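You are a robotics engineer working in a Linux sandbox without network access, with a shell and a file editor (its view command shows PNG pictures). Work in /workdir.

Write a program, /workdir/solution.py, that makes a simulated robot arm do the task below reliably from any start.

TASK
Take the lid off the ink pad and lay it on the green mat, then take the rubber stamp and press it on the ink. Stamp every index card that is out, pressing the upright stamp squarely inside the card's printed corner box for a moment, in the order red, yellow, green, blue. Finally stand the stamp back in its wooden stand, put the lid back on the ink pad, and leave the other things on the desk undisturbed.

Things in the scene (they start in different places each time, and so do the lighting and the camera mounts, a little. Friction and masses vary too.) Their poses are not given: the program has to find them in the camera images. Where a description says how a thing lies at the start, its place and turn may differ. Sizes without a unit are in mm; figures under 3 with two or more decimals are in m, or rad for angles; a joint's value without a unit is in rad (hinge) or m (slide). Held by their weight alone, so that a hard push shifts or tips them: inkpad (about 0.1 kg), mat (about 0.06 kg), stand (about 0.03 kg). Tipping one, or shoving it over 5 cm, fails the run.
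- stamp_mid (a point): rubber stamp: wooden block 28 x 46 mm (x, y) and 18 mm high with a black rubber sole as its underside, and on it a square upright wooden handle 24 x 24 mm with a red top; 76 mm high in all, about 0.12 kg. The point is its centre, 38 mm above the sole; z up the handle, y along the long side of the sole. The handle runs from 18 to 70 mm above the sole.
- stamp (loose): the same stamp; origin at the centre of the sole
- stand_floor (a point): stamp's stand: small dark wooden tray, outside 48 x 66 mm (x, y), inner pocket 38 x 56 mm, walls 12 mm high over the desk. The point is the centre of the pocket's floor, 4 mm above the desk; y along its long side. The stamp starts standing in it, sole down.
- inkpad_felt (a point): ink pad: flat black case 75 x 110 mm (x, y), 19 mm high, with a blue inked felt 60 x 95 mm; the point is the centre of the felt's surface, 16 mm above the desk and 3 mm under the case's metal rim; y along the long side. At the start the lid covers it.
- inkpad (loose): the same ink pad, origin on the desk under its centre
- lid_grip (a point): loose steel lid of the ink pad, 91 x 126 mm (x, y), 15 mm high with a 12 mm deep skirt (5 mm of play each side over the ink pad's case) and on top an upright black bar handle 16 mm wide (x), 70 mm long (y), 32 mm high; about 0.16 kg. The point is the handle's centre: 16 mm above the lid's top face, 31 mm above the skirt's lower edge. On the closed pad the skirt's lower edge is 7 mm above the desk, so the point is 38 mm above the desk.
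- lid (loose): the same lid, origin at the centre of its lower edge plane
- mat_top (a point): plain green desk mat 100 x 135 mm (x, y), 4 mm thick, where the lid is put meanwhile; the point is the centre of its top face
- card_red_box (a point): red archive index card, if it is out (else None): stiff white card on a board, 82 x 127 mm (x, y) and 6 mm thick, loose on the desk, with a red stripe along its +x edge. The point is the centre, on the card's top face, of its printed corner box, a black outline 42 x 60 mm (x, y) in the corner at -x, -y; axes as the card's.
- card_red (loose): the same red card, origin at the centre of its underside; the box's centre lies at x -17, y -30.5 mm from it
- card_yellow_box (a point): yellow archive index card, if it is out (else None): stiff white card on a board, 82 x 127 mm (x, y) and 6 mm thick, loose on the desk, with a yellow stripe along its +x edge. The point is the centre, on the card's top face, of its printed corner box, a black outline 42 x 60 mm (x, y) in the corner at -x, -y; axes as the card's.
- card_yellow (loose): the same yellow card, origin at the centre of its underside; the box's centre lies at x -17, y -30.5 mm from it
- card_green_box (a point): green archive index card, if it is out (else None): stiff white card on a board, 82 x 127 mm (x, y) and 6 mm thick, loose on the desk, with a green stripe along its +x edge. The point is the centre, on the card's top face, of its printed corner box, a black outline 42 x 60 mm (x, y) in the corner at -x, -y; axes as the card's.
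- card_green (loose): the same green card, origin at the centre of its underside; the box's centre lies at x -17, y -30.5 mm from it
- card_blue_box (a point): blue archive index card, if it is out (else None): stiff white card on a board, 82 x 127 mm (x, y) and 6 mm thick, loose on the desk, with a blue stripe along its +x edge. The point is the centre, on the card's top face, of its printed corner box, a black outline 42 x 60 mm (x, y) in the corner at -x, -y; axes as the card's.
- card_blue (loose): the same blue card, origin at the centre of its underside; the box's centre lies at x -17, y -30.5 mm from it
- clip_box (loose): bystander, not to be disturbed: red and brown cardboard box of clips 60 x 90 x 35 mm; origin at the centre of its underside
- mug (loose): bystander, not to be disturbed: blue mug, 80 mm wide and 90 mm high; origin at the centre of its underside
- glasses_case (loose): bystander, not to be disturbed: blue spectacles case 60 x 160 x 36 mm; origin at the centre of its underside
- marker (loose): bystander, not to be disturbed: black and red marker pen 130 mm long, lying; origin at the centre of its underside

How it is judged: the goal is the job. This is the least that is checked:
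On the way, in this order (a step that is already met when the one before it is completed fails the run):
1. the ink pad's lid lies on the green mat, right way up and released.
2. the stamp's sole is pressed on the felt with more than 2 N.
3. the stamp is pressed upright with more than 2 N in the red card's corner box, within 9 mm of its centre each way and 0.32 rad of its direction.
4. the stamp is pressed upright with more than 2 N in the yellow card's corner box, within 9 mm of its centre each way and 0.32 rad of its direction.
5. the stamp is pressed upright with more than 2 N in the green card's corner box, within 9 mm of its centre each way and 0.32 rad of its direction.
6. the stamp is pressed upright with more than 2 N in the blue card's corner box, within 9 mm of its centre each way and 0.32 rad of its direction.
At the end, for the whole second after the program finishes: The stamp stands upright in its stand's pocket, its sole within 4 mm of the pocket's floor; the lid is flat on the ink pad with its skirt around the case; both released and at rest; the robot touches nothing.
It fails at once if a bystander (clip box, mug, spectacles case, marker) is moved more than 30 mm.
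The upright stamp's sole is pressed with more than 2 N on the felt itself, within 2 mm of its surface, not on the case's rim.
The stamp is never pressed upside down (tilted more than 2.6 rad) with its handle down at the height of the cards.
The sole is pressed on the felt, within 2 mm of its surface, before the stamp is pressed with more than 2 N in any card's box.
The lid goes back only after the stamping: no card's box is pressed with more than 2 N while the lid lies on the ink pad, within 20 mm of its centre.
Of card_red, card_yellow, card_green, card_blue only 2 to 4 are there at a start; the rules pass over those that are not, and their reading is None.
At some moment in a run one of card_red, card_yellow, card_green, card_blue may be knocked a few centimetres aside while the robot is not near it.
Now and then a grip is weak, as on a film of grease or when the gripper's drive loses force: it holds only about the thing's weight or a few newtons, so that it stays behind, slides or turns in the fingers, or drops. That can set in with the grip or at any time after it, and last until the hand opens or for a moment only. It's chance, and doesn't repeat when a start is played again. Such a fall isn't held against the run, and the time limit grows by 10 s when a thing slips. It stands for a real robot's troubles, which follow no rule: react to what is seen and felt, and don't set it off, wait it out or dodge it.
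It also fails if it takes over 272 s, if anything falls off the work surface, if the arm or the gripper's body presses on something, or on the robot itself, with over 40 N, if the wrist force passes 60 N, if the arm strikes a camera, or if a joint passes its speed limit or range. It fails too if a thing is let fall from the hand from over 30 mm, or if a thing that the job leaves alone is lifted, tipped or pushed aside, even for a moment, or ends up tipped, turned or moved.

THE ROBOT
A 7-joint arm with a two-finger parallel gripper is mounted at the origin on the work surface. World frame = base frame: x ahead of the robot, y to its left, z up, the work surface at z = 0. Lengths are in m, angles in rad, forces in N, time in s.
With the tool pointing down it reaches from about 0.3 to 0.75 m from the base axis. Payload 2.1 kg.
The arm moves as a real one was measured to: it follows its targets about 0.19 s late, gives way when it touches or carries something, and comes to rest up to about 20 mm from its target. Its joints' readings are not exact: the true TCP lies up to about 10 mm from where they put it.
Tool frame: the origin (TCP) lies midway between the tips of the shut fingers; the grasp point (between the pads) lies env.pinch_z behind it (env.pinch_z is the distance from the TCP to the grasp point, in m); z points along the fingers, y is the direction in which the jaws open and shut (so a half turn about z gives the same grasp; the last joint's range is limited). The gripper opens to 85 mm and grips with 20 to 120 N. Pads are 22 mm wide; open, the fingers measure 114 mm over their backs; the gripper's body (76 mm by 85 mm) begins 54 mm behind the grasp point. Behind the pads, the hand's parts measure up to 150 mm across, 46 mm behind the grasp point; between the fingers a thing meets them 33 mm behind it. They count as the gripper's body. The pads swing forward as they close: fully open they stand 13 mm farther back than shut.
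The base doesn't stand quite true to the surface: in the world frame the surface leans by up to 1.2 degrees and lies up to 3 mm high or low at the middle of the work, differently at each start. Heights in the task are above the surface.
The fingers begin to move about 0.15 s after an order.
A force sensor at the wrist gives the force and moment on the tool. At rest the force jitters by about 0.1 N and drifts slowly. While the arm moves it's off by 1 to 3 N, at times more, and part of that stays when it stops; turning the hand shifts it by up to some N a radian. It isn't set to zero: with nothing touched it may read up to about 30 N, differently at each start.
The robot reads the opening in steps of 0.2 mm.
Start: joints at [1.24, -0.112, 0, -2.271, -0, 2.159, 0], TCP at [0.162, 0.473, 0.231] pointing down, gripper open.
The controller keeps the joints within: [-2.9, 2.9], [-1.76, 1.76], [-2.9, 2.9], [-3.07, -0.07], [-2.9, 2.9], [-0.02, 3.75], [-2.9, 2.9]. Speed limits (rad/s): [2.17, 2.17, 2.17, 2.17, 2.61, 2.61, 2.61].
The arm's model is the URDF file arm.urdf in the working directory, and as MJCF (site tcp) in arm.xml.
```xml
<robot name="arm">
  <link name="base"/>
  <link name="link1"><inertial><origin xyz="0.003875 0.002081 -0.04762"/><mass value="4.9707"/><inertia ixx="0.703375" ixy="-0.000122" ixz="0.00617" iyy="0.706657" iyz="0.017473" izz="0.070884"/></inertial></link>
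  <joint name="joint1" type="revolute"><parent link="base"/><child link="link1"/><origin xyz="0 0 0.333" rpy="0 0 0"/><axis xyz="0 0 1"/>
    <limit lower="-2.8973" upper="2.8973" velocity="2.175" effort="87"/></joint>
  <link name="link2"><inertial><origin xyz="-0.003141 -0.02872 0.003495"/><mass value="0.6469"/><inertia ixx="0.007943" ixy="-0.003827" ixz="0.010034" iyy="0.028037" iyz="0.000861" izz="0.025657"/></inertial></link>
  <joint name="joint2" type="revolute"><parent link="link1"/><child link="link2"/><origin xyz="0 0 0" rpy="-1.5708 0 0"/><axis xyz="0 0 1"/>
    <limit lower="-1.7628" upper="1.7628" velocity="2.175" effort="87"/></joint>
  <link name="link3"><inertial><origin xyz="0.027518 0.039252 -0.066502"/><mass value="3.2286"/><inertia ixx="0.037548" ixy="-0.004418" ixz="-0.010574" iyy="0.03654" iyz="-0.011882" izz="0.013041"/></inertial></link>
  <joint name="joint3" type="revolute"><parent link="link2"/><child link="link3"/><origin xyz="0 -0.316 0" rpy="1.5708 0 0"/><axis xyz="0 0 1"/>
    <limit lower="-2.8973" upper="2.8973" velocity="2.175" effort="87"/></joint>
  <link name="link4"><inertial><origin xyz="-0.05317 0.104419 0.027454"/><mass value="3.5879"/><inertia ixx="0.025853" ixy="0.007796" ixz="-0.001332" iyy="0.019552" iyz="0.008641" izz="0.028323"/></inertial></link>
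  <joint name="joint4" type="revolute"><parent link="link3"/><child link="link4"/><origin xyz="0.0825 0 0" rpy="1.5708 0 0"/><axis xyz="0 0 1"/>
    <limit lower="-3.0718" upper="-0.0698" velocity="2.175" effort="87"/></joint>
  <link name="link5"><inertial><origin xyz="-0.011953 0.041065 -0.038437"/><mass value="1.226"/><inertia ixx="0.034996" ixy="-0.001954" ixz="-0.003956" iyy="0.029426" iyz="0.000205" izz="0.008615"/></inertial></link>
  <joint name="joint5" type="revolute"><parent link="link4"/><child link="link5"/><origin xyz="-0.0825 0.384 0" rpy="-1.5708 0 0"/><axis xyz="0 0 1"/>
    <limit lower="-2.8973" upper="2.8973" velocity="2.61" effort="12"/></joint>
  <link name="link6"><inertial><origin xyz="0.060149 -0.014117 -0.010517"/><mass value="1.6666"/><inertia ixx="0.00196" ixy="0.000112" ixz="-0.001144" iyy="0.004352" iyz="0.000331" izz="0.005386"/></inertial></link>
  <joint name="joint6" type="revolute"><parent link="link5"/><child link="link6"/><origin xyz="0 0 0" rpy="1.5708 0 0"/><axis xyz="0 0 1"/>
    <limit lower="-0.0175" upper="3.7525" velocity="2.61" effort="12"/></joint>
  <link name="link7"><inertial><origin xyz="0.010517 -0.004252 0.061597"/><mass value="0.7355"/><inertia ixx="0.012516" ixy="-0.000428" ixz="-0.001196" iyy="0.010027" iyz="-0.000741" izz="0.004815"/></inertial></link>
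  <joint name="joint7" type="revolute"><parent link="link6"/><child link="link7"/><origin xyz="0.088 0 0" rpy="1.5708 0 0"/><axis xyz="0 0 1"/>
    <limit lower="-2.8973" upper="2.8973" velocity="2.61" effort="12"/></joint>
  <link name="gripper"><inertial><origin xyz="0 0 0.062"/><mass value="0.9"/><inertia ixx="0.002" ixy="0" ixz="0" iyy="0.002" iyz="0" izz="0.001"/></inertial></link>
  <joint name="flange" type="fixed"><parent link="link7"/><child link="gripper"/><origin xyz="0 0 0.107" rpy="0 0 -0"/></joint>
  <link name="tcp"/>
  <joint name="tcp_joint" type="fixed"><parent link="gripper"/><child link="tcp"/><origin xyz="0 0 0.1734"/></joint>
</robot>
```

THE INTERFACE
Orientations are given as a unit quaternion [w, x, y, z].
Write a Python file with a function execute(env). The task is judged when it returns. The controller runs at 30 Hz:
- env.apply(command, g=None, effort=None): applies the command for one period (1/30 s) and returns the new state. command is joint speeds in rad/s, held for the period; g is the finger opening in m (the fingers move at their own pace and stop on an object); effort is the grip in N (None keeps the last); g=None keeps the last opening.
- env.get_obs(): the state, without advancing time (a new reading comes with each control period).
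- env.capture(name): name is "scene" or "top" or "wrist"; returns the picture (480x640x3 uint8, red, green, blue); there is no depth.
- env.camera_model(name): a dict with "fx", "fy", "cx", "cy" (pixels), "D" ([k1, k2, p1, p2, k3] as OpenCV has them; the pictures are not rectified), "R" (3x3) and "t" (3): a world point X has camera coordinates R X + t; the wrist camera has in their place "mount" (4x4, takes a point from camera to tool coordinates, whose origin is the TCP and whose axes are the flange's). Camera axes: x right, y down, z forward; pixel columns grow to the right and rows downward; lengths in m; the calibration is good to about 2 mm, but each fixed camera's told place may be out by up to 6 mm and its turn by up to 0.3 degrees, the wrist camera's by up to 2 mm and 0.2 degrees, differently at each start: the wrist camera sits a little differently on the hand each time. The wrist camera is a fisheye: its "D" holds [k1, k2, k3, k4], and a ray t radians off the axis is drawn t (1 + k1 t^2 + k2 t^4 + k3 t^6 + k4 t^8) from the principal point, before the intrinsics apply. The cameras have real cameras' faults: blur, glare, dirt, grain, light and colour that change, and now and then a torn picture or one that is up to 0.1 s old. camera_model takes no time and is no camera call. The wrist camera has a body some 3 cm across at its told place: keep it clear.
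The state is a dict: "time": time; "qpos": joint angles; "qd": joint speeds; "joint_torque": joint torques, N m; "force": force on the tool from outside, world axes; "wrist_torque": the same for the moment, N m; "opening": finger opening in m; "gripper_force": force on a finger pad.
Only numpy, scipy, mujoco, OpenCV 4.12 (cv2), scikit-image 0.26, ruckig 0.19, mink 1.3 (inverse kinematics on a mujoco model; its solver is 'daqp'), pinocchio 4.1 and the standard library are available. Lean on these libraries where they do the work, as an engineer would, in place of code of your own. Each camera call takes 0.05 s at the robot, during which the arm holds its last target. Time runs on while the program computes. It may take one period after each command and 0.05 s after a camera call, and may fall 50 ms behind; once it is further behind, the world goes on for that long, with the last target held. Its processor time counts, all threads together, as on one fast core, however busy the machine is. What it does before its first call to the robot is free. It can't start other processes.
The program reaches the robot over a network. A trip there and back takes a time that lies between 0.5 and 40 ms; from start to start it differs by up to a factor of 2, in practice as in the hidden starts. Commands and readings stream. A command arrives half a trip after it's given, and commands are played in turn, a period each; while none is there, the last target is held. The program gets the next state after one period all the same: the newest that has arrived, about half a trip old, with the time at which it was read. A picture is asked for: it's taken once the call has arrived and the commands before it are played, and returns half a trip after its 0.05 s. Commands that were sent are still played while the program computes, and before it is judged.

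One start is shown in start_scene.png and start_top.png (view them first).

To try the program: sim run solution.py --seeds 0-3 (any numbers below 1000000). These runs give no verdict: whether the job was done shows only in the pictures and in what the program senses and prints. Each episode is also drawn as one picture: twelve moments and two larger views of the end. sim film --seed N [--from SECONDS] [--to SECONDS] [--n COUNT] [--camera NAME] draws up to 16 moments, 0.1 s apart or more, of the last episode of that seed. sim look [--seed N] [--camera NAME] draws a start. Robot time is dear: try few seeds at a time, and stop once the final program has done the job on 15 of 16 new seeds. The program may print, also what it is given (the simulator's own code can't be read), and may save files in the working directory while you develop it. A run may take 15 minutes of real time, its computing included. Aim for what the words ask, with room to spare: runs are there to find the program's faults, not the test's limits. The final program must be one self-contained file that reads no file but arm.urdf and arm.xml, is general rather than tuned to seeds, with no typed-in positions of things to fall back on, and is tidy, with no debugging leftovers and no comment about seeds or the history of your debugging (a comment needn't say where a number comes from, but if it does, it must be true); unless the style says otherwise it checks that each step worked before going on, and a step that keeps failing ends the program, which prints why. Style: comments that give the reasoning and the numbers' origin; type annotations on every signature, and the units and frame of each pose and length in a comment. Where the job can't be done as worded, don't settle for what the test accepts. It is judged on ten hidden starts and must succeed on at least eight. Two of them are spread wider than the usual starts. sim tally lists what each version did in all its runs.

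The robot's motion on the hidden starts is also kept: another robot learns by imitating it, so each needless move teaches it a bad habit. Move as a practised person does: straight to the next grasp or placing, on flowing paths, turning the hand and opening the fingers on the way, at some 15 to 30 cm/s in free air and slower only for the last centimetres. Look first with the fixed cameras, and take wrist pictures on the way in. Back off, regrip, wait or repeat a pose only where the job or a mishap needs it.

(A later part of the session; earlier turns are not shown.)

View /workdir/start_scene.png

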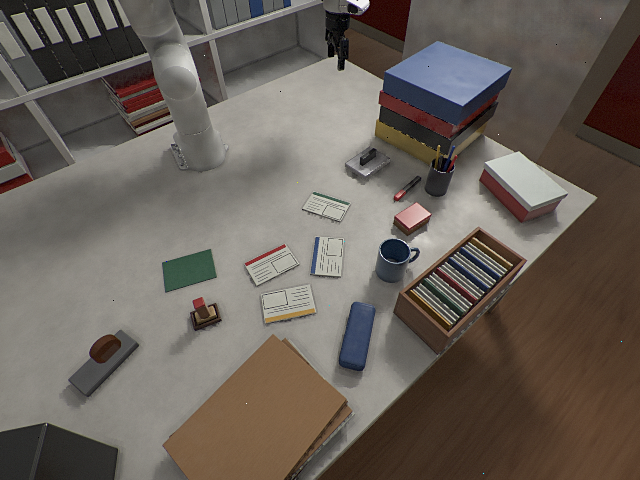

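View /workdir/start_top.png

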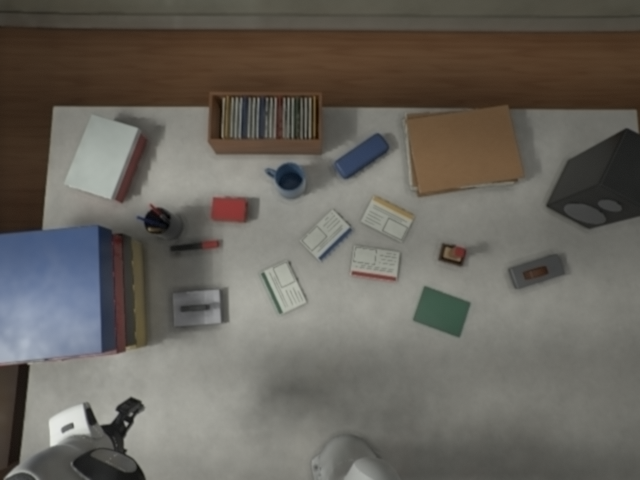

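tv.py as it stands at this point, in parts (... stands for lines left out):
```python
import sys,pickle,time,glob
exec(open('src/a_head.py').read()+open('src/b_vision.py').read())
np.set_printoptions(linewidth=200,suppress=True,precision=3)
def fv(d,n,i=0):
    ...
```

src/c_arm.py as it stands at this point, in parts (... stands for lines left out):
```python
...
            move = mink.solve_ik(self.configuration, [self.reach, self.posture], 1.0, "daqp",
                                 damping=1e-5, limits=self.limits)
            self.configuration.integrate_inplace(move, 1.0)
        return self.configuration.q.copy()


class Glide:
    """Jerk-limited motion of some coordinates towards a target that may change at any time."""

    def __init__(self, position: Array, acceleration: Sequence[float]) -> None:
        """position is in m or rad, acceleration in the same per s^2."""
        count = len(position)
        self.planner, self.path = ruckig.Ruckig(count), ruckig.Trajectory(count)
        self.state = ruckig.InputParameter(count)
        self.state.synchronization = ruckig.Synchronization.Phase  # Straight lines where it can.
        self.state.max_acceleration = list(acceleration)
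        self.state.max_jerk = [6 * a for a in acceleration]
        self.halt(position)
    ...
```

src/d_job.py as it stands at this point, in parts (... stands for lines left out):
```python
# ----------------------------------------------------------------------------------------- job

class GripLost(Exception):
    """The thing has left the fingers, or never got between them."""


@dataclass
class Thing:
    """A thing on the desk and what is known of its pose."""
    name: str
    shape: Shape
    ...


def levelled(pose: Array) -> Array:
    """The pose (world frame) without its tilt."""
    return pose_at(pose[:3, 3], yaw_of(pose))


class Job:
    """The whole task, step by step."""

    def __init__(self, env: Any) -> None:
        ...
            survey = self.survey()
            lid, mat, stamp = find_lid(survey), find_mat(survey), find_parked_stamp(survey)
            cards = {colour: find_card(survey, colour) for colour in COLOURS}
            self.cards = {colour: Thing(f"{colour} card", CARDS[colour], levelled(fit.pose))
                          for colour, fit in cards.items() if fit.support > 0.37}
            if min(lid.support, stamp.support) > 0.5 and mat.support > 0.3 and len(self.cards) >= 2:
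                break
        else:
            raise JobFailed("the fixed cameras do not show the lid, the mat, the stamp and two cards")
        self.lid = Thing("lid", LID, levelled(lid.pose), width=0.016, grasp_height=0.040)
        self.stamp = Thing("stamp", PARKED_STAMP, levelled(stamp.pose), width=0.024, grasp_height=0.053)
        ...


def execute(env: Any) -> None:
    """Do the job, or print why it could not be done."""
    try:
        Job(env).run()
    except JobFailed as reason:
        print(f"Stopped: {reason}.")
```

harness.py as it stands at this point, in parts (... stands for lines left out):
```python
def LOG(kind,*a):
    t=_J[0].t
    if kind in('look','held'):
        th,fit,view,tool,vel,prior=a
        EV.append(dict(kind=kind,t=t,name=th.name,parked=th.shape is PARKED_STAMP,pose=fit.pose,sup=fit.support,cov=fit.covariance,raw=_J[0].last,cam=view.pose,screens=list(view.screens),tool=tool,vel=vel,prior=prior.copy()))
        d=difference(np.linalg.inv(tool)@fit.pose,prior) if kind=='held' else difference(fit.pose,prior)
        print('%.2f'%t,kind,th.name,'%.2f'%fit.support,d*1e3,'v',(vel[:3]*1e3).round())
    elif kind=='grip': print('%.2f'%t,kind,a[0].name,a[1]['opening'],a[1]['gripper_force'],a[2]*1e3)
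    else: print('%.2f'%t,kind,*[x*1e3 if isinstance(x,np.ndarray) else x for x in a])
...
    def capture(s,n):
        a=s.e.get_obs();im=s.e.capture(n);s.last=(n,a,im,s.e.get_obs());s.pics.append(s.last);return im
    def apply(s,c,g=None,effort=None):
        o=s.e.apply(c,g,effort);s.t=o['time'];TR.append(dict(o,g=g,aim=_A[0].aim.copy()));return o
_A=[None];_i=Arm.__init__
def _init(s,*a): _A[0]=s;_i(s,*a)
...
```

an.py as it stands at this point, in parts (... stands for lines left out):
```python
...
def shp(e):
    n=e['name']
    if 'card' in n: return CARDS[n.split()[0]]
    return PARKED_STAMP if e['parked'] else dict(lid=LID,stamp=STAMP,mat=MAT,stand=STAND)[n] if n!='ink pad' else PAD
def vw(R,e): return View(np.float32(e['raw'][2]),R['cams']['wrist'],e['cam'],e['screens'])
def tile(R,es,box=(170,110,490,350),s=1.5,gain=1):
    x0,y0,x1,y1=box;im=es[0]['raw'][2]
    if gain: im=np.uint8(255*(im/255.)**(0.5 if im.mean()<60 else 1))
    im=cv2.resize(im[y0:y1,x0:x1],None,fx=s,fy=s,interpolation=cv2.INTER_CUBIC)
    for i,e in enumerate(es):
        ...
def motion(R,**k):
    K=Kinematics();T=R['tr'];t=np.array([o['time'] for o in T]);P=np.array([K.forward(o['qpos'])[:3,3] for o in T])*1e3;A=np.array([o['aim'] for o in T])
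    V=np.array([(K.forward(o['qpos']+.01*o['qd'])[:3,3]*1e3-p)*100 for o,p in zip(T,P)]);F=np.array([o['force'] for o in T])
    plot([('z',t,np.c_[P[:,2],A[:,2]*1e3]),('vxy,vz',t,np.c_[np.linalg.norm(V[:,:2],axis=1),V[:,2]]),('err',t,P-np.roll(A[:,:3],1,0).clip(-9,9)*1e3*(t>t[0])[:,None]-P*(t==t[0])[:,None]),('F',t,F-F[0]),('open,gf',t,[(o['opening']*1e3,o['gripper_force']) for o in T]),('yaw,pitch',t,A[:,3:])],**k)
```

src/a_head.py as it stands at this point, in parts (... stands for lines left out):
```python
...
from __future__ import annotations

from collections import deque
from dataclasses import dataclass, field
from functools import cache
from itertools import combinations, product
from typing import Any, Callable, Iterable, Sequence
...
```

```bash
cd /workdir; python - <<'E'
p='src/b_vision.py';s=open(p).read()
def rep(a,b):
    global s
    assert a in s,a
    s=s.replace(a,b)
rep("    mirrored: bool = False  # It stands on steel, and its foot merges with its reflection.\n","    sought: bool = True  # If not, it only hides what lies behind it.\n")
rep("if not (part.mirrored and b == 2 and side_b == 0):","if part.sought:")
rep("WOOD = (1.0, 0.0, -1.0)\n","WOOD = (1.0, 0.0, -1.0)\nDIM_WOOD = (0.5, -0.2, -0.9)  # Wood that may be in the hand's shadow, against something paler.\n")
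a=s.index("LID = Shape(");b=s.index("# Where one thing belongs")
s=s[:a]+'''LID_PLATE = Part((-45.5, 45.5), (-63, 63), (0, 15))
LID = Shape([LID_PLATE, Part((-8, 8), (-35, 35), (15, 47), DARK, 2)])
# From close by, the handle's foot merges with its reflection in the steel; only its top is sharp.
LID_CLOSE = Shape([LID_PLATE, Part((-7.5, 7.5), (-34.5, 34.5), (46.4, 46.5), DARK),
                   Part((-7.5, 7.5), (-34.5, 34.5), (15, 46), sought=False)])
PAD = Shape([Part((-37.5, 37.5), (-55, 55), (0, 19), DARK, 2)])
STAND = Shape([Part((-24, 24), (-33, 33), (0, 12), DARK, 1)], spacing=3)
STAMP_CAP = Part((-12, 12), (-12, 12), (70, 76), COLOURS["red"], 2)
STAMP = Shape([Part((-14, 14), (-23, 23), (0, 18), DIM_WOOD, 1.5),
               Part((-12, 12), (-12, 12), (18, 70), DIM_WOOD, 2), STAMP_CAP], spacing=3)
# The stamp with the stand around it, in the stamp's frame: its sole is 4 mm above the desk.
PARKED_STAMP = Shape([Part((-24, 24), (-33, 33), (-4, 8), DARK, 1), STAMP_CAP,
                      Part((-14, 14), (-23, 23), (8, 18), WOOD, 2),
                      Part((-12, 12), (-12, 12), (18, 70), WOOD, 2, sought=False)], spacing=3)

'''+s[b:]
rep("reach: int) -> tuple[Array, Array]:","reach: int) -> tuple[Array, Array, Array]:")
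rep('''there, and the pixels by which the sample moves across its edge per unit of a nudge."""''','''there; the pixels by which the sample moves across its edge per unit of a nudge; and whether
    the picture is all black or all white there, so that no edge could show."""''')
rep("    return response / brightness, np.hstack([gain, np.cross(world - pose[:3, 3], gain)])","""    blank = (colour.max((1, 2)) < 4) | (colour.min((1, 2)) > 245)
    return response / brightness, np.hstack([gain, np.cross(world - pose[:3, 3], gain)]), blank""")
rep("    covariance: Array  # Of a nudge (m, rad; world axes).\n","    information: Array  # Inverse covariance of a nudge (m, rad; world axes), from the edges alone.\n    each: Sequence[Fit] = ()  # The single views' fits, if this one merges several.\n")
rep("- 0.002 * ((guesses","- 0.005 * ((guesses")
rep("Fit(guess, 0.0, np.diag(spread ** 2))","Fit(guess, 0.0, np.zeros((6, 6)))")
rep("search_nudge(*edge_profiles(edges, pose, view, reach), spread * share)","search_nudge(*edge_profiles(edges, pose, view, reach)[:2], spread * share)")
rep("response, jacobian = edge_profiles(edges, pose, view, 4)","response, jacobian, blank = edge_profiles(edges, pose, view, 4)")
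rep('''        covariance = np.linalg.inv(jacobian.T @ (weight[:, None] * jacobian) + prior)
        pose = nudged(pose, covariance @ (jacobian.T @ (weight * offset) - prior @ difference(pose, guess)))
''','''        information = jacobian.T @ (weight[:, None] * jacobian)
        pull = jacobian.T @ (weight * offset) - prior @ difference(pose, guess)
        pose = nudged(pose, np.linalg.solve(information + prior, pull))
''')
rep("parts = [edges.part == index for","parts = [(edges.part == index) & ~blank for")
rep("[crosswise, ~crosswise] +","[crosswise & ~blank, ~crosswise & ~blank] +")
rep("Fit(pose, float(support), covariance)","Fit(pose, float(support), information)")
rep("best = Fit(np.eye(4), 0.0, np.eye(6))","best = Fit(np.eye(4), 0.0, np.zeros((6, 6)))")
rep("Fit(pose, support, np.diag(spread ** 2))","Fit(pose, support, sum(fit.information for fit in fits), fits)")
rep("MUG_MOUTH = Patch","STAMP_SIDE = Patch(WOOD, (26, 70))\nMUG_MOUTH = Patch")
s+='''def find_fallen_stamp(survey: Survey) -> Fit:
    """A dropped stamp stands or lies on a side; lying, it rests on its block and its handle's end."""
    guesses = [place @ pose_at((0, 0, 0.004), yaw) for place in survey.candidates({STAMP_TOP: 0.080}, 3, 0.3)
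               for yaw in np.arange(6) * np.pi / 6]
    for place in survey.candidates({STAMP_SIDE: 0.022}, 6, 0.3):
        for yaw, (spin, half_block) in product((0, np.pi), ((np.pi / 2, 0.014), (0, 0.023))):
            droop = (half_block - 0.012) / 0.058  # 58 mm from the block to the handle's end.
            guesses.append(place @ pose_at((0, 0, 0.014 + 0.038 * droop), yaw) @ turn("x", np.pi / 2 + droop)
                           @ pose_at((0, 0, -0.038), spin))
    return survey.best_fit(STAMP, guesses, FALLEN, enough=0.9)


def find_fallen_lid(survey: Survey) -> Fit:
    """A dropped lid may lie askew on something."""
    places = survey.candidates({LID_BAR: 0.044, LID_FACE: 0.019}, 6, 0.3)
    return survey.best_fit(LID, [place @ LID_ON_PAD for place in places], FALLEN)


def agreed_poses(fits: Sequence[Fit]) -> list[Array]:
    """Poses (world frame, as the top camera has it) of things fitted in the top and scene views.

    The two cameras disagree by up to 15 mm, but smoothly across the desk. With that taken out
    before averaging, the things' places relative to one another are good to a few mm."""
    top, scene = (np.array([fit.each[index].pose[:2, 3] for fit in fits]) for index in (0, 1))
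    trust = np.array([[view.support for view in fit.each] for fit in fits]) ** 2 + 1e-4
    basis = np.c_[np.ones(len(top)), top - top.mean(0)]
    weighted = basis.T * trust.min(1)
    trend = basis @ np.linalg.solve(weighted @ basis + np.diag([1e-3, 0.01, 0.01]), weighted @ (scene - top))
    places = top + (scene - trend - top) * (trust[:, 1] / trust.sum(1))[:, None]
    return [pose_at((*place, 0), yaw_of(fit.pose)) for place, fit in zip(places, fits)]


'''
rep("guesses: Iterable[Array], spread: Array) -> Fit:","guesses: Iterable[Array], spread: Array, enough: float = 0.75) -> Fit:")
rep("if best.support > 0.75","if best.support > enough")
rep("DESK = Grid(","FALLEN = np.array([0.007, 0.007, 0.005, 0.06, 0.06, 0.12])  # The same for a thing that was dropped.\nDESK = Grid(")
rep('''    def paper_share(''','''    def bare_desk(self) -> Array:
        """Distance (m) from each cell to the nearest thing that the first view shows."""
        colours = self.layer(0.0)[0]
        bare = (colours.min(2) > 0.72) & (np.ptp(colours, axis=2) < 0.12)
        return cv2.distanceTransform(np.uint8(bare), cv2.DIST_L2, 3) * CELL

    def paper_share(''')
open(p,'w').write(s)

p='src/c_arm.py';s=open(p).read()
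rep('''        return self.configuration.q.copy()
''','''        return self.configuration.q.copy()

    def can_follow(self, path: Sequence[Array], joints: Array) -> bool:
        """Whether the arm, from those joint angles (rad), can pass through a list of tool
        coordinates without reaching a limit or swinging a joint about."""
        for start, end in zip(path, path[1:]):
            for values in np.linspace(start, end, 9)[1:]:
                tool, before = tool_pose(values), joints
                joints = self.inverse(tool, joints, 5)
                if norm(difference(self.forward(joints), tool)) > 0.002 or np.abs(joints - before).max() > 0.8:
                    return False
        return bool(joints[3] < -0.6)  # Nor may the elbow end up nearly straight.
''')
open(p,'w').write(s)
E
cat > src/d_job.py <<'E'
# ----------------------------------------------------------------------------------------- map

@dataclass(eq=False)
class Thing:
    """A thing on the desk and what is known of its pose."""
    name: str
    shape: Shape  # As the wrist camera is to seek it.
    pose: Array  # World frame as the joint readings now have it, which is what the hand goes by.
    landmark: bool = False  # Easy to see in any light, and so a guide to its neighbours.
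    taught: Array | None = None  # Its pose (world frame) by the readings when the hand was at it.
    width: float = 0.0  # m across its handle, if it has one.
    grasp_height: float = 0.0  # m from its origin up to the grasp point.

    @property
    def top(self) -> float:
        """Height (m, world frame) of its highest corner."""
        return float(self.corners(self.pose)[:, 2].max())

    def corners(self, pose: Array) -> Array:
        """Corners (m) of its parts, were it at that pose, in the pose's parent frame."""
        return transform(pose, np.array([corner for limits in zip(self.shape.low, self.shape.high)
                                         for corner in product(*zip(*limits))]))


# Standard deviations of a pose: x, y, z in m, then turns about x, y, z in rad.
SHARED = np.array([0.009, 0.009, 0.005, 0.013, 0.013, 0.012])  # Cameras, joints and the desk's lean.
APART = np.array([0.0025, 0.0025, 0.0012, 0.004, 0.004, 0.035])  # One thing against the others.
TAUGHT = np.array([0.0013, 0.0013, 0.001, 0.012, 0.012, 0.012])  # Where the hand has been before.
LOST = np.array([0.011, 0.011, 0.007, 0.06, 0.06, 0.1])  # Found again by the fixed cameras.


class DeskMap:
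    """A Kalman filter over the poses of all things.

    Most of their error is shared, so the sight of a card also places the lid or the stamp next
    to it. That matters in very dark or very bright wrist pictures, where those two hardly show
    and a wide search would settle on their shadows. The last state is the current picture's age."""

    def __init__(self, things: Sequence[Thing], tool: Array) -> None:
        """tool is the hand's pose in the world frame."""
        self.things, self.tool, self.age = list(things), tool, 0.0
        self.covariance = np.diag(np.r_[np.tile(APART ** 2, len(things)), 0.0])
        self.loosen(np.mean([thing.pose[:3, 3] for thing in things], 0), SHARED, None)

    def rows(self, thing: Thing) -> slice:
        """The thing's place in the state."""
        first = 6 * self.things.index(thing)
        return slice(first, first + 6)

    def spread(self, thing: Thing) -> Array:
        """Standard deviations (m, rad; world axes) of the thing's pose."""
        return np.sqrt(np.diag(self.covariance)[self.rows(thing)])

    def loosen(self, centre: Array, spread: Array, spared: Thing | None) -> None:
        """Allow that all things but one have moved as a body about centre (m, world frame)."""
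        lever = np.zeros((len(self.covariance), 6))
        for thing in self.things:
            if thing is not spared:
                lever[self.rows(thing)] = np.eye(6)
                lever[self.rows(thing)][:3, 3:] = np.cross(np.eye(3), thing.pose[:3, 3] - centre).T
        self.covariance += (lever * spread ** 2) @ lever.T

    def put(self, thing: Thing, pose: Array, spread: Array) -> None:
        """Give a thing a new pose (world frame), independent of the others'."""
        rows, thing.pose = self.rows(thing), pose
        self.covariance[rows] = self.covariance[:, rows] = 0
        self.covariance[rows, rows] = np.diag(spread ** 2)

    def new_picture(self, tool: Array, target: Thing) -> None:
        """Prepare for a picture of the target from a tool pose (world frame)."""
        # The readings' error, up to 10 mm, changes as the arm moves. A taught pose has the error
        # of the place that the hand is going to, so it is not affected.
        move = difference(tool, self.tool)
        change = 0.012 * norm(move[:3]) + 0.0015 * norm(move[3:]) + 0.0003
        self.loosen(tool[:3, 3], change * np.array([1, 1, 0.7, 1.5, 1.5, 1.5]), None if target.taught is None else target)
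        self.tool, self.age = tool, 0.0
        self.covariance[-1] = self.covariance[:, -1] = 0
        self.covariance[-1, -1] = 0.02 ** 2  # s^2; mostly fresh, now and then up to 0.1 s old.

    def sight(self, thing: Thing, view: View, velocity: Array, needed: float) -> float:
        """Seek a thing in the current picture and update the map, if the fit has the support needed.

        velocity is the tool's (m/s, rad/s; world axes). Returns how far (m) the thing was from
        where it was expected, sideways, or inf if it was not made out."""
        rows, model = self.rows(thing), np.zeros((6, len(self.covariance)))
        model[:, rows] = np.eye(6)
        # In an old picture a thing seems displaced along the camera's motion.
        model[:, -1] = np.r_[velocity[:3] + np.cross(velocity[3:], thing.pose[:3, 3] - self.tool[:3, 3]), velocity[3:]]
        expected, doubt = nudged(thing.pose, self.age * model[:, -1]), model @ self.covariance @ model.T
        spread = np.sqrt(np.diag(doubt) + np.array([0.002, 0.002, 0.002, 0.01, 0.01, 0.015]) ** 2)
        fit = fit_shape(thing.shape, expected, view, spread)
        # Range comes from apparent size, which blur and glare bias; the lens errs more with range.
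        ray = np.r_[thing.pose[:3, 3] - view.pose[:3, 3], 0, 0, 0]
        noise = (np.linalg.inv(fit.information + np.diag((10 * spread) ** -2)) + 0.012 ** 2 * np.outer(ray, ray)
                 + np.diag([(0.004 * norm(ray)) ** 2] * 3 + [0.015 ** 2] * 2 + [0.008 ** 2]))
        surprise, weight = difference(fit.pose, expected), np.linalg.inv(doubt + noise)
        LOG('look', thing, fit, view, self.tool, velocity, expected, surprise @ weight @ surprise, spread)
        if fit.support < needed or surprise @ weight @ surprise > 30:
            return np.inf
        gain = self.covariance @ model.T @ weight
        correction = gain @ surprise
        self.covariance -= gain @ model @ self.covariance
        self.covariance = (self.covariance + self.covariance.T) / 2
        self.age += correction[-1]
        for other in self.things:
            other.pose = nudged(other.pose, correction[self.rows(other)])
        return norm(surprise[:2])


# ----------------------------------------------------------------------------------------- job

class GripLost(Exception):
    """The thing has left the fingers, or never got between them."""


class StayedBehind(Exception):
    """The thing slid through the fingers as they began to lift it."""


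TRIES = 4  # At any one step.
TOUCH_SPEED = 0.03  # m/s over the last centimetre.
PRESS, SET_DOWN = 8.0, 6.0  # N; the task asks for 2, and the sensor may be off by 3 after a move.
FINGER_ROOM = 0.028  # m by which the fingers open wider than a handle.
HALF_TURN = turn("z", np.pi)


def levelled(pose: Array) -> Array:
    """The pose (world frame) without its tilt."""
    return pose_at(pose[:3, 3], yaw_of(pose))


class Job:
    """The whole task, step by step."""

    def __init__(self, env: Any) -> None:
        kinematics = Kinematics()
        for patch in (*STRIPE.values(), MAT_FACE, LID_BAR, LID_FACE, STAND_FACE, STAMP_TOP, STAMP_SIDE, MUG_MOUTH):
            patch_filters(patch, DESK.shape)  # Computing is free until the first call to the robot.
        self.arm = Arm(env, kinematics)
        self.pinch = env.pinch_z
        self.start = self.arm.aim.copy()  # Tool coordinates; from here the arm hides nothing.
        self.home_yaw = self.start[3]  # rad; the hand's yaw keeps near this one.
        self.load: Thing | None = None
        self.held = np.eye(4)  # The load's pose in the tool frame.
        self.seen_held: Array | None = None  # The same as the wrist camera last had it.
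        self.slipping = False  # The present grip has shown itself weak.
        self.free_height = 0.0  # m; the TCP rises to this before it moves sideways.
        self.survey_desk()

    # -- seeing

    def survey(self) -> Survey:
        """Fresh pictures from the fixed cameras."""
        return Survey([self.arm.fixed_view("top"), self.arm.fixed_view("scene")], DESK)

    def survey_desk(self) -> None:
        """Find everything, before the arm moves."""
        for _ in range(TRIES):
            survey = self.survey()
            lid, mat, stamp = find_lid(survey), find_mat(survey), find_parked_stamp(survey)
            # In trial pictures real cards had a support of 0.47 or more, other things 0.29 at most.
            cards = {colour: fit for colour in COLOURS if (fit := find_card(survey, colour)).support > 0.37}
            if min(lid.support, stamp.support) > 0.5 and mat.support > 0.3 and len(cards) >= 2:
                break
        else:
            raise JobFailed("the fixed cameras do not show the lid, the mat, the stamp and two cards")
        pad_pose, mat_pose, stand_pose, *card_poses = agreed_poses([lid, mat, stamp, *cards.values()])
        self.pad, self.stand = Thing("ink pad", PAD, pad_pose), Thing("stand", STAND, stand_pose)
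        self.mat = Thing("mat", MAT, mat_pose, landmark=True)
        self.cards = {Thing(f"{colour} card", CARDS[colour], pose, landmark=True): colour
                      for colour, pose in zip(cards, card_poses)}
        # The fingertips stop 6 mm above the lid's plate; the stamp's top stays 10 mm from the palm.
        self.lid = Thing("lid", LID_CLOSE, pad_pose @ LID_ON_PAD, width=0.016, grasp_height=0.040)
        self.stamp = Thing("stamp", PARKED_STAMP, stand_pose @ STAMP_IN_STAND, width=0.024, grasp_height=0.053)
        self.map = DeskMap([self.lid, self.stamp, self.pad, self.stand, self.mat, *self.cards], self.arm.tool)
        # The spectacles case is blue too; taking it for a mug only raises a path a little.
        self.mugs = [place[:2, 3] for place in survey.candidates({MUG_MOUTH: 0.075}, 6, 0.3)]
        self.first_survey = survey

    def picture(self) -> tuple[View, Array, Array]:
        """A wrist picture as Arm.wrist_view gives it; the load is checked in it and masked out."""
        view, tool, velocity = self.arm.wrist_view()
        if self.load:
            self.check_hold(view, tool)
            view.screens.append((tool @ self.held, self.load.shape.low - 0.002, self.load.shape.high + 0.002))
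        return view, tool, velocity

    def check_hold(self, view: View, tool: Array) -> None:
        """See whether the load has moved in the fingers, and if so take on its new pose."""
        view = replace(view, pose=self.arm.wrist["mount"], screens=[(np.eye(4), *view.screens[0][1:])])
        # Between flat pads it can only slide along them and swing about the jaws' axis.
        pivot = pose_at((0, 0, -self.pinch))
        before = self.held if self.seen_held is None else self.seen_held
        fit = fit_shape(self.load.shape, before, view, np.array([0.002, 0.0015, 0.002, 0.01, 0.02, 0.01]))
        LOG('held', self.load, fit, view, np.eye(4), np.zeros(6), before, 0, np.zeros(6))
        if fit.support < 0.7:
            swings = [pivot @ turn("y", angle) @ np.linalg.inv(pivot) @ before for angle in (0, -0.3, 0.3)]
            spread = np.array([0.005, 0.001, 0.009, 0.005, 0.08, 0.005])
            wide = max((fit_shape(self.load.shape, guess, view, spread) for guess in swings), key=lambda f: f.support)
            LOG('held', self.load, wide, view, np.eye(4), np.zeros(6), before, 1, np.zeros(6))
            if wide.support > max(fit.support + 0.2, 0.6):
                fit = wide
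        if fit.support < 0.6:
            return
        move = difference(fit.pose, before)
        if norm(move[:3]) > (0.007 if self.seen_held is None else 0.004) or abs(move[4]) > 0.1:
            self.held, self.seen_held, self.slipping = fit.pose, fit.pose, True
            LOG('SLIP', move)
        elif self.seen_held is None:
            self.seen_held = fit.pose

    def look(self, thing: Thing) -> bool:
        """Take a wrist picture on the way to a thing; true if its pose is now known well enough."""
        view, tool, velocity = self.picture()
        self.map.new_picture(tool, thing)
        if thing.taught is None and thing not in self.cards:
            guides = [other for other in self.map.things if other.landmark and other is not thing
                      and len(outline(other.shape, other.pose, view).points) > 35]
            for guide in sorted(guides, key=lambda other: norm(other.pose[:3, 3] - thing.pose[:3, 3]))[:2]:
                self.map.sight(guide, view, velocity, 0.55)
        surprise = self.map.sight(thing, view, velocity, 0.5 if thing.landmark else 0.35)
        if thing in self.cards:  # A card may have been knocked, so only the sight of it will do.
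            if surprise == np.inf and self.refind_card(thing, view):
                surprise = self.map.sight(thing, view, velocity, 0.5)
            return surprise < 0.005
        return self.map.spread(thing)[:2].max() < 0.003 and not 0.005 < surprise < np.inf

    def refind_card(self, card: Thing, view: View) -> bool:
        """Search a wrist picture for a card that is not where it was."""
        fit = find_card(Survey([view], Grid(card.pose[:2, 3], (80, 80))), self.cards[card])
        LOG('refind', fit.support, difference(fit.pose, card.pose))
        if fit.support > 0.55:
            self.map.put(card, levelled(fit.pose), 2 * APART)
        return fit.support > 0.55

    # -- moving

    def step(self, target: Array, sink: float | None = None, touching: bool = False) -> None:
        """Arm.step, while feeling for the load."""
        self.arm.step(target, sink, touching)
        if self.load:
            if self.arm.obs["opening"] < self.load.width - 0.006:
                raise GripLost
            if self.arm.obs["gripper_force"] < 0.25 * self.arm.effort and not self.slipping:
                self.slipping = True
                LOG('WEAK', self.arm.obs["gripper_force"])

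    def move_to(self, target: Array) -> None:
        """Go to tool coordinates in free air, gaining height first."""
        while norm(self.arm.aim - target) > 0.002:
            low = self.arm.aim[2] < min(self.free_height, target[2] - 0.005)
            self.step(np.r_[self.arm.aim[:2], target[2], self.arm.aim[3:]] if low else target)

    def clear_height(self, start: Array, end: Array, desk: float) -> float:
        """Lowest safe TCP height (m) on the way between two points (x, y), over a desk at that
        height; all in the world frame."""
        radius, below = 0.05, 0.0
        if self.load:
            corners = self.load.corners(tool_pose(np.r_[0, 0, 0, self.arm.aim[3:]]) @ self.held)
            radius, below = max(radius, np.linalg.norm(corners[:, :2], axis=1).max()), -corners[:, 2].min()
        obstacles = [(mug, 0.06, desk + 0.09) for mug in self.mugs]
        obstacles += [(thing.pose[:2, 3], 0.035, thing.top) for thing in (self.lid, self.stamp) if thing is not self.load]
        way, length = unit(end - start), norm(end - start)
        top = desk + 0.036  # The clip box and the spectacles case may be anywhere.
        for centre, size, height in obstacles:
            along = (centre - start) @ way
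            if -0.04 < along < length + 0.04 and norm(centre - start - np.clip(along, 0, length) * way) < size + radius:
                top = max(top, height)
        return top + 0.018 + below

    def approach(self, thing: Thing | None, goal: Callable[[], Array], gate: float) -> None:
        """Rise, travel and come down over a goal in one arc, looking at the thing on the way in.

        goal gives the tool coordinates by the latest estimate. The TCP stays gate (m) above it
        until it is in line and the thing's pose is sure; the arm is left still sinking."""
        arm, start = self.arm, self.arm.aim.copy()
        if thing and thing.taught is not None:
            self.map.put(thing, thing.taught, TAUGHT)
        looks = [0.08, 0.008] if thing else []  # Distances to go (m) at which to take a picture.
        if thing and self.map.spread(thing)[:2].max() > 0.005:
            looks.insert(0, 0.18)
        sure, last_look, extra_looks, leaving, peak = thing is None, -np.inf, 0, True, start[2]
        check_lift = self.load is not None and self.seen_held is None
        while True:
            target, here = goal(), arm.aim[:2]
            away = max(norm(target[:2] - here), 0.1 * np.abs(target[3:] - arm.aim[3:]).max())
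            desk = float(np.median([card.pose[2, 3] for card in self.cards]))
            target[2] += gate
            if away > 0.03:  # Hold the height over what lies ahead; from above it, glide down.
                cruise = max(self.clear_height(here, target[:2], desk), target[2] + 0.015)
                peak = max(peak, min(cruise, arm.aim[2]))
                target[2] = max(cruise, min(peak, cruise + 0.45 * (away - 0.05)))
            if leaving:
                # Sideways motion starts so gently that the hand gains 35 mm before it gets anywhere.
                near = self.clear_height(here, here + min(0.05, away) * unit(target[:2] - here), desk) - 0.035
                leaving = arm.aim[2] < max(self.free_height, near if away > 0.03 else 0.0)
                if leaving:
                    target = np.r_[start[:2], max(target[2], self.free_height + 0.015), start[3:]]
                elif check_lift:
                    self.picture()
                    if self.slipping:
                        raise StayedBehind(start)
            elif (away < looks[0] if looks else not sure) and arm.obs["time"] > last_look + 0.15:
                extra_looks += not looks
                looks = [distance for distance in looks[1:] if distance < away or distance < 0.01]
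                sure, last_look = self.look(thing), arm.obs["time"]
                if extra_looks >= 3 and not sure:
                    if thing in self.cards:
                        raise OutOfSight(thing)
                    sure = True  # The map's estimate stands; touch will tell if it was wrong.
            if not leaving and not looks and sure and away < 0.008:
                return
            self.step(target)

    def sink_onto(self, target: Array, rim: float, force: float, dwell: float) -> float:
        """Go down until the load has borne on something with force (N) for dwell (s).

        target is where contact is due (tool coordinates); an edge may be met rim (m) higher.
        Returns by how much (m) contact came above the target, or -inf if it never came."""
        arm, zero, pressed, speed = self.arm, None, 0.0, TOUCH_SPEED
        heights, deadline = deque([np.inf], 3), arm.obs["time"] + 6
        while pressed < dwell:
            gap, tool = arm.aim[2] - target[2] - rim - 0.005, arm.tool
            # The sensor has no zero, so it is taken just before contact is due.
            if zero is None and (gap < 0 or arm.forces[-1] > np.median(arm.forces) + 5):
                zero = np.median(arm.forces)
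            push = 0.0 if zero is None else arm.forces[-1] - zero
            if zero is None:
                sink = min(np.sqrt(speed ** 2 + 0.4 * gap), 0.12)  # Braking at 0.2 m/s^2.
            else:
                sink = np.clip(speed * (1 - push / force), -0.01, speed)
            if rim and 0 < tool[2, 3] - target[2] - rim < 0.008 and norm(tool[:2, 3] - target[:2]) > 0.003:
                sink = min(sink, 0.01)  # Let it come into line before it meets the rim.
            # Motion alone can fake some newtons, so the hand must also have stopped.
            heights.append(tool[2, 3])
            pressed = pressed + PERIOD if push > 0.6 * force and np.ptp(heights) < 0.0008 else 0.0
            if arm.aim[2] < target[2] - 0.04 or arm.obs["time"] > deadline:
                break
            self.step(target, sink, push > 2)
        tool = arm.tool
        LOG('touch', push, tool[:3, 3] - target[:3])
        arm.aim[2] = tool[2, 3]  # Let go of the force.
        arm.vertical.halt(arm.aim[2:3])
        return tool[2, 3] - target[2] if pressed >= dwell else -np.inf

    def handier(self, tool_of: Callable[[Array], Array], thrift: float) -> tuple[Array, float]:
        """Of no turn and a half turn of the thing, the one that suits the hand, and the hand's yaw
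        (rad). tool_of gives the tool pose (world frame) for either. The yaw keeps near the home
        yaw, so that a place is always visited alike, and by thrift near the present one."""
        options = []
        for spin in (np.eye(4), HALF_TURN):
            tool = tool_of(spin)
            bearing = np.arctan2(tool[1, 3], tool[0, 3])
            yaw = coordinates(tool, bearing)[3]  # Joint 7 is at about bearing - yaw.
            cost = abs(yaw - self.home_yaw) + thrift * abs(yaw - self.arm.aim[3]) + 100 * (abs(yaw - bearing) > 2.7)
            options.append((cost, spin, yaw))
        return min(options, key=lambda option: option[0])[1:]

    # -- handling

    def grasp(self, thing: Thing, grasp: Array, yaw: float) -> None:
        """Close the fingers on a thing; grasp is the tool's pose in its frame, yaw (rad) about the
        hand's yaw there."""
        arm, handle = self.arm, pose_at((0, 0, thing.grasp_height))

        def resting() -> Array:
            """The thing's pose (world frame); a tilt too small to be measured well is dropped."""
            return levelled(thing.pose @ handle) @ np.linalg.inv(handle) if tilt_of(thing.pose) < 0.08 else thing.pose

        def goal() -> Array:
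            """The tool coordinates for the grasp."""
            return coordinates(resting() @ grasp, yaw)

        arm.opening = thing.width + FINGER_ROOM
        self.approach(thing, goal, thing.top - goal()[2] + 0.003)
        target, zero, blocked = goal(), np.median(arm.forces), 0
        while arm.aim[2] > target[2] + 0.002:  # The fingers start late enough to finish the way.
            self.step(target)
            blocked = blocked + 1 if arm.forces[-1] > zero + 8 else 0
            if blocked >= 2:
                target[2] = arm.aim[2] = arm.tool[2, 3] + 0.001
                arm.vertical.halt(arm.aim[2:3])
                LOG('blocked')
        arm.opening, deadline = 0.0, arm.obs["time"] + 0.8
        while arm.obs["gripper_force"] < 0.5 * arm.effort and arm.obs["time"] < deadline:
            self.step(target)
        LOG('grip', thing, arm.obs, (arm.tool[:3, 3] - target[:3]))
        self.load, self.seen_held, self.slipping = thing, None, False
        if abs(arm.obs["opening"] - thing.width) > 0.004:
            raise GripLost
        # The jaws square the thing up and centre it; along them it stays where it was.
        self.held = np.linalg.inv(grasp)
        self.held[[0, 2], 3] = (np.linalg.inv(arm.tool) @ resting())[[0, 2], 3]
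        thing.pose, self.free_height = arm.tool @ self.held, arm.aim[2] + 0.022
        if arm.obs["gripper_force"] < 0.5 * arm.effort:
            raise StayedBehind(arm.aim.copy())

    def pick(self, thing: Thing) -> None:
        """Take an upright thing by its handle, with its long side along the pads."""
        grasp = pose_at((0, 0, thing.grasp_height - self.pinch), np.pi / 2) @ POINT_DOWN
        spin, yaw = self.handier(lambda spin: thing.pose @ spin @ grasp, 0.0)
        self.grasp(thing, spin @ grasp, yaw)

    def release(self) -> None:
        """Open the fingers where they are."""
        arm, thing = self.arm, self.load
        thing.taught = levelled(arm.tool @ self.held)
        self.map.put(thing, thing.taught, TAUGHT)
        self.load, arm.opening, target = None, thing.width + FINGER_ROOM, arm.aim.copy()
        deadline = arm.obs["time"] + 1
        while arm.obs["opening"] < thing.width + 0.005 and arm.obs["time"] < deadline:
            self.step(target)
        self.free_height = thing.top + 0.015 * abs(np.sin(arm.aim[4]))  # A leaning pad's corner hangs lower.

    def bring(self, thing: Thing, seat: Array, rim: float, force: float, dwell: float) -> tuple[float, float]:
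        """Carry the load to its seat (a pose in the thing's frame) and bear down as in sink_onto.

        Returns by how much (m) it came to rest above the seat, and how far (m) to the side."""
        def tool_of(spin: Array) -> Array:
            """The tool pose (world frame) that seats the load."""
            return levelled(thing.pose @ seat) @ spin @ np.linalg.inv(self.held)

        spin, yaw = self.handier(tool_of, 1.5 if thing in self.cards else 0.0)

        def goal() -> Array:
            """The same as tool coordinates."""
            return coordinates(tool_of(spin), yaw)

        self.approach(thing, goal, rim + 0.012)
        target = goal()
        above = self.sink_onto(target, rim, force, dwell)
        self.free_height = self.arm.aim[2] + rim + 0.005
        return above, norm(self.arm.tool[:2, 3] - target[:2])

    # -- mishaps

    def view_from_aside(self, thing: Thing) -> None:
        """Measure afresh a thing that the load hides from above."""
        aim = self.arm.aim
        shift = 0.1 * np.array([np.cos(aim[3]), np.sin(aim[3])])  # The camera looks behind the hand.
        self.free_height = aim[2] + 0.06
        self.move_to(np.r_[within_reach(aim[:2] + shift), aim[2] + 0.1, aim[3:]])
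        thing.taught = None
        self.map.put(thing, thing.pose, 0.6 * LOST)
        for _ in range(3):
            self.look(thing)

    def search(self, name: str, find: Callable[[Survey], Fit], needed: float) -> Array:
        """The pose (world frame) of something lost, from the fixed cameras: first with the hand
        raised where it is, then with the arm out of their way."""
        aim = self.arm.aim
        self.free_height = 0.14
        for attempt in range(TRIES):
            self.move_to(self.start if attempt else np.r_[aim[:2], self.start[2], aim[3], 0, 0])
            fit = find(self.survey())
            LOG('search', name, fit.support, [round(f.support, 2) for f in fit.each], fit.pose[:3, 3], fit.pose[:3, 2])
            if fit.support > (needed if attempt else needed + 0.15):
                return fit.pose
        raise JobFailed(f"the {name} is nowhere to be seen")

    def refind(self, thing: Thing) -> None:
        """Locate a thing that the fingers have lost."""
        self.load, self.arm.opening, thing.taught = None, thing.width + FINGER_ROOM, None
        pose = self.search(thing.name, find_fallen_lid if thing is self.lid else self.find_stamp, 0.45)
        self.map.put(thing, pose, LOST)

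    def find_stamp(self, survey: Survey) -> Fit:
        """The stamp, wherever it is; in the stand it looks different."""
        parked = survey.best_fit(PARKED_STAMP, [self.stand.pose @ STAMP_IN_STAND], ON_DESK)
        self.stamp.shape = PARKED_STAMP if parked.support > 0.7 else STAMP
        return parked if parked.support > 0.7 else find_fallen_stamp(survey)

    def stand_up(self) -> None:
        """Set a lying stamp on its sole: take it with the hand leaning towards the handle's end,
        turn it a quarter turn about the jaws' axis, and put it down leaning the other way."""
        arm, stamp = self.arm, self.stamp
        grasp, yaw, spot = self.plan_stand_up()
        self.grasp(stamp, grasp, yaw)
        self.seen_held, self.free_height = self.held, 0.12
        self.move_to(np.r_[arm.aim[:2], 0.13, arm.aim[3:]])
        self.picture()

        def goal() -> Array:
            """The tool coordinates with the stamp standing on the spot."""
            return coordinates(spot[0] @ np.linalg.inv(self.held), spot[1])

        self.move_to(np.r_[goal()[:2], 0.13, goal()[3:]])
        self.picture()
        self.sink_onto(goal(), 0.008, SET_DOWN, 0.1)
        self.release()
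        # The readings err differently with the hand upright, so this pose is not one to go by.
        stamp.taught = None
        self.map.put(stamp, stamp.pose, 0.6 * LOST)
        self.move_to(np.r_[arm.aim[:2], 0.13, arm.aim[3:]])

    def plan_stand_up(self) -> tuple[Array, float, tuple[Array, float]]:
        """A way to stand the stamp up that the arm can follow: the grasp and yaw as Job.grasp takes
        them, and the stamp's pose (world frame) on a bare spot with the hand's yaw (rad) there."""
        arm, stamp = self.arm, self.stamp
        radius = np.linalg.norm(DESK.xy, axis=2)
        free = (self.first_survey.bare_desk() > 0.05) & (radius > 0.38) & (radius < 0.55)
        for thing in self.map.things:
            if thing is not stamp:
                free &= np.linalg.norm(DESK.xy - thing.pose[:2, 3], axis=2) > 0.12
        if not free.any():
            raise JobFailed("there is no bare spot on which to stand the fallen stamp")
        spots = DESK.xy[free]
        xy = spots[np.linalg.norm(spots - stamp.pose[:2, 3], axis=1).argmin()]
        desk = float(np.median([card.pose[2, 3] for card in self.cards]))
        bearing = np.arctan2(xy[1], xy[0])
        # A negative swing leaves the wrist camera on top of the hand when the stamp is put down.
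        for swing in np.radians([-55, 45, -65, 55, -75, -40]):
            grasps = [pose_at((0, 0, 0.05), quarter * np.pi / 2) @ POINT_DOWN @ turn("y", swing)
                      @ pose_at((0, 0, self.pinch)) for quarter in range(4)]
            tool = min((stamp.pose @ grasp for grasp in grasps), key=lambda pose: pose[2, 2])
            # The pads are 22 mm wide; their lower corner stays 4 mm above what the stamp lies on.
            tool[2, 3] = stamp.corners(stamp.pose)[:, 2].min() + 0.004 + 0.011 * abs(tool[2, 0])
            grasp = np.linalg.inv(stamp.pose) @ tool
            taking = coordinates(tool, np.arctan2(tool[1, 3], tool[0, 3]))
            # The hand lies towards the middle of the desk and the base, away from the mug.
            for side, slant in product((-np.sign(bearing), np.sign(bearing)), (2.0, 1.6)):
                upright = pose_at((*xy, desk))
                back = -(upright @ grasp)[:2, 2]
                upright = pose_at((*xy, desk), bearing + side * slant - np.arctan2(back[1], back[0]))
                putting = coordinates(upright @ grasp, bearing)
                over = [np.r_[values[:2], 0.13, values[3:]] for values in (taking, putting)]
                if arm.kinematics.can_follow([arm.aim, over[0], taking, over[0], over[1], putting], arm.plan[-1][1]):
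                    LOG('plan', swing, side, slant, taking, putting)
                    return grasp, taking[3], (upright, putting[3])
        raise JobFailed("the arm cannot reach the fallen stamp in a way that would stand it up")

    def with_load(self, thing: Thing, steps: Sequence[tuple[str, Callable[[], bool]]]) -> None:
        """Do named steps with a thing in hand, taking it up again whenever it is lost or let go.
        A step returns whether it worked."""
        for name, attempt in steps:
            for _ in range(TRIES):
                try:
                    if self.load is None:
                        if thing is self.stamp and tilt_of(thing.pose) > 0.9:
                            self.stand_up()
                        self.pick(thing)
                        self.teach_seat(thing)
                    if attempt():
                        break
                    print(f"Could not {name} at {self.arm.obs['time']:.1f} s; trying again.")
                except StayedBehind as slide:
                    print(f"The grip on the {thing.name} is weak at {self.arm.obs['time']:.1f} s; gripping anew.")
                    self.lower_and_release(slide.args[0])
                except GripLost:
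                    print(f"Lost the {thing.name} at {self.arm.obs['time']:.1f} s; looking for it.")
                    self.refind(thing)
                except OutOfSight as hidden:
                    card = hidden.args[0]
                    pose = self.search(card.name, lambda survey: find_card(survey, self.cards[card]), 0.37)
                    self.map.put(card, levelled(pose), LOST)
            else:
                raise JobFailed(f"could not {name} in {TRIES} tries")

    def lower_and_release(self, taken_at: Array) -> None:
        """Put a sliding load back where it was taken (tool coordinates)."""
        thing, pose = self.load, self.load.pose
        try:
            self.sink_onto(taken_at, 0.012, SET_DOWN, 0.06)
        except GripLost:
            self.refind(thing)
            return
        self.release()
        thing.taught = pose

    # -- the task

    def teach_seat(self, thing: Thing) -> None:
        """At the first grasp of a thing, note where it is to go back to."""
        seat, offset = (self.pad, LID_ON_PAD) if thing is self.lid else (self.stand, STAMP_IN_STAND)
        if seat not in self.visited:
            self.visited.add(seat)
            seat.taught = levelled(thing.pose) @ np.linalg.inv(offset)
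            self.map.put(seat, seat.taught, TAUGHT)
            if thing is self.lid:
                self.home_yaw = self.arm.aim[3]
        self.stamp.shape = STAMP if thing is self.stamp else self.stamp.shape

    def press(self, thing: Thing, seat: Array, rim: float) -> bool:
        """Press the stamp on its seat (a pose in the thing's frame), which has a rim (m) around it."""
        above, aside = self.bring(thing, seat, rim, PRESS, 0.3)
        if self.slipping or above < -0.008:
            # A weak grip lasts until the hand opens, and here the stamp can stand by itself.
            self.release()
            self.stamp.taught = None
            self.map.put(self.stamp, self.stamp.pose, 1.5 * APART)
            return False
        self.held[2, 3] += 0.7 * np.clip(above, -0.005, 0.005)  # Touch knows the height better than sight.
        return above < 0.008 and aside < 0.004

    def put_down(self, thing: Thing, seat: Array, rim: float) -> bool:
        """Leave the load on its seat (a pose in the thing's frame), down inside a rim (m)."""
        load = self.load
        above, _ = self.bring(thing, seat, rim, SET_DOWN, 0.06)
        if above > (0.6 * rim if rim else 0.015):
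            self.view_from_aside(thing)
            return False
        self.release()
        self.mat.landmark = thing is not self.mat and self.mat.landmark
        return True

    def run(self) -> None:
        """Do the task."""
        self.visited = set()
        self.with_load(self.lid, [("lay the lid on the mat", partial(self.put_down, self.mat, LID_ON_MAT, 0.0))])
        self.with_load(self.stamp, [
            ("ink the stamp", partial(self.press, self.pad, STAMP_ON_FELT, 0.003)),
            *[(f"stamp the {card.name}", partial(self.press, card, STAMP_IN_BOX, 0.0)) for card in self.cards],
            ("stand the stamp in its stand", partial(self.put_down, self.stand, STAMP_IN_STAND, 0.008))])
        self.with_load(self.lid, [("put the lid on the ink pad", partial(self.put_down, self.pad, LID_ON_PAD, 0.012))])
        self.move_to(self.arm.aim + np.r_[0, 0, 0.07, 0, 0, 0])
        self.look(self.lid)


class OutOfSight(Exception):
    """The wrist camera cannot find a card."""


def within_reach(xy: Array) -> Array:
    """The nearest point (m, world frame) that the hand reaches with ease."""
    return unit(xy) * np.clip(norm(xy), 0.33, 0.70)


def execute(env: Any) -> None:
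    """Do the job, or print why it could not be done."""
    try:
        Job(env).run()
    except JobFailed as reason:
        print(f"Stopped: {reason}.")
E
sed -i 's/import dataclass, field/import dataclass, field, replace/; s/import cache/import cache, partial/' src/a_head.py
python - <<'E'
s=open('harness.py').read()
s=s.replace("th,fit,view,tool,vel,prior=a","th,fit,view,tool,vel,prior,chi,sp=a").replace("cov=fit.covariance,","sp=sp,shape=[k for k in('LID_CLOSE','PARKED_STAMP','STAMP','MAT','PAD','STAND') if globals()[k] is th.shape],")
s=s.replace("d*1e3,'v',(vel[:3]*1e3).round())","(d*1e3).round(1).tolist(),'chi %.0f sp %.1f v %.0f'%(chi,sp[:2].max()*1e3,norm(vel[:2])*1e3))")
s=s.replace("TR.append(dict(o,g=g,","TR.append(dict(o,g=g,sent=_A[0].sent.copy(),")
open('harness.py','w').write(s)
s=open('an.py').read()
s=s.replace("    return PARKED_STAMP if e['parked'] else dict(lid=LID,stamp=STAMP,mat=MAT,stand=STAND)[n] if n!='ink pad' else PAD","    return globals()[e['shape'][0]]")
s=s.replace("np.roll(A[:,:3],1,0).clip(-9,9)*1e3*(t>t[0])[:,None]-P*(t==t[0])[:,None]","np.array([np.interp(t-.11,t,a) for a in A.T[:3]]).T*1e3")
s=s.replace("(im/255.)**(0.5","(im/255.)**(0.4")
open('an.py','w').write(s)
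E
export OMP_NUM_THREADS=1; python tv.py 0 36 | awk '{print $1,$4,$6,$8,$10,"|",$12,$14,$16}' | paste - - - ; ./go.sh 1,5; cut -c5-120 last.txt
```

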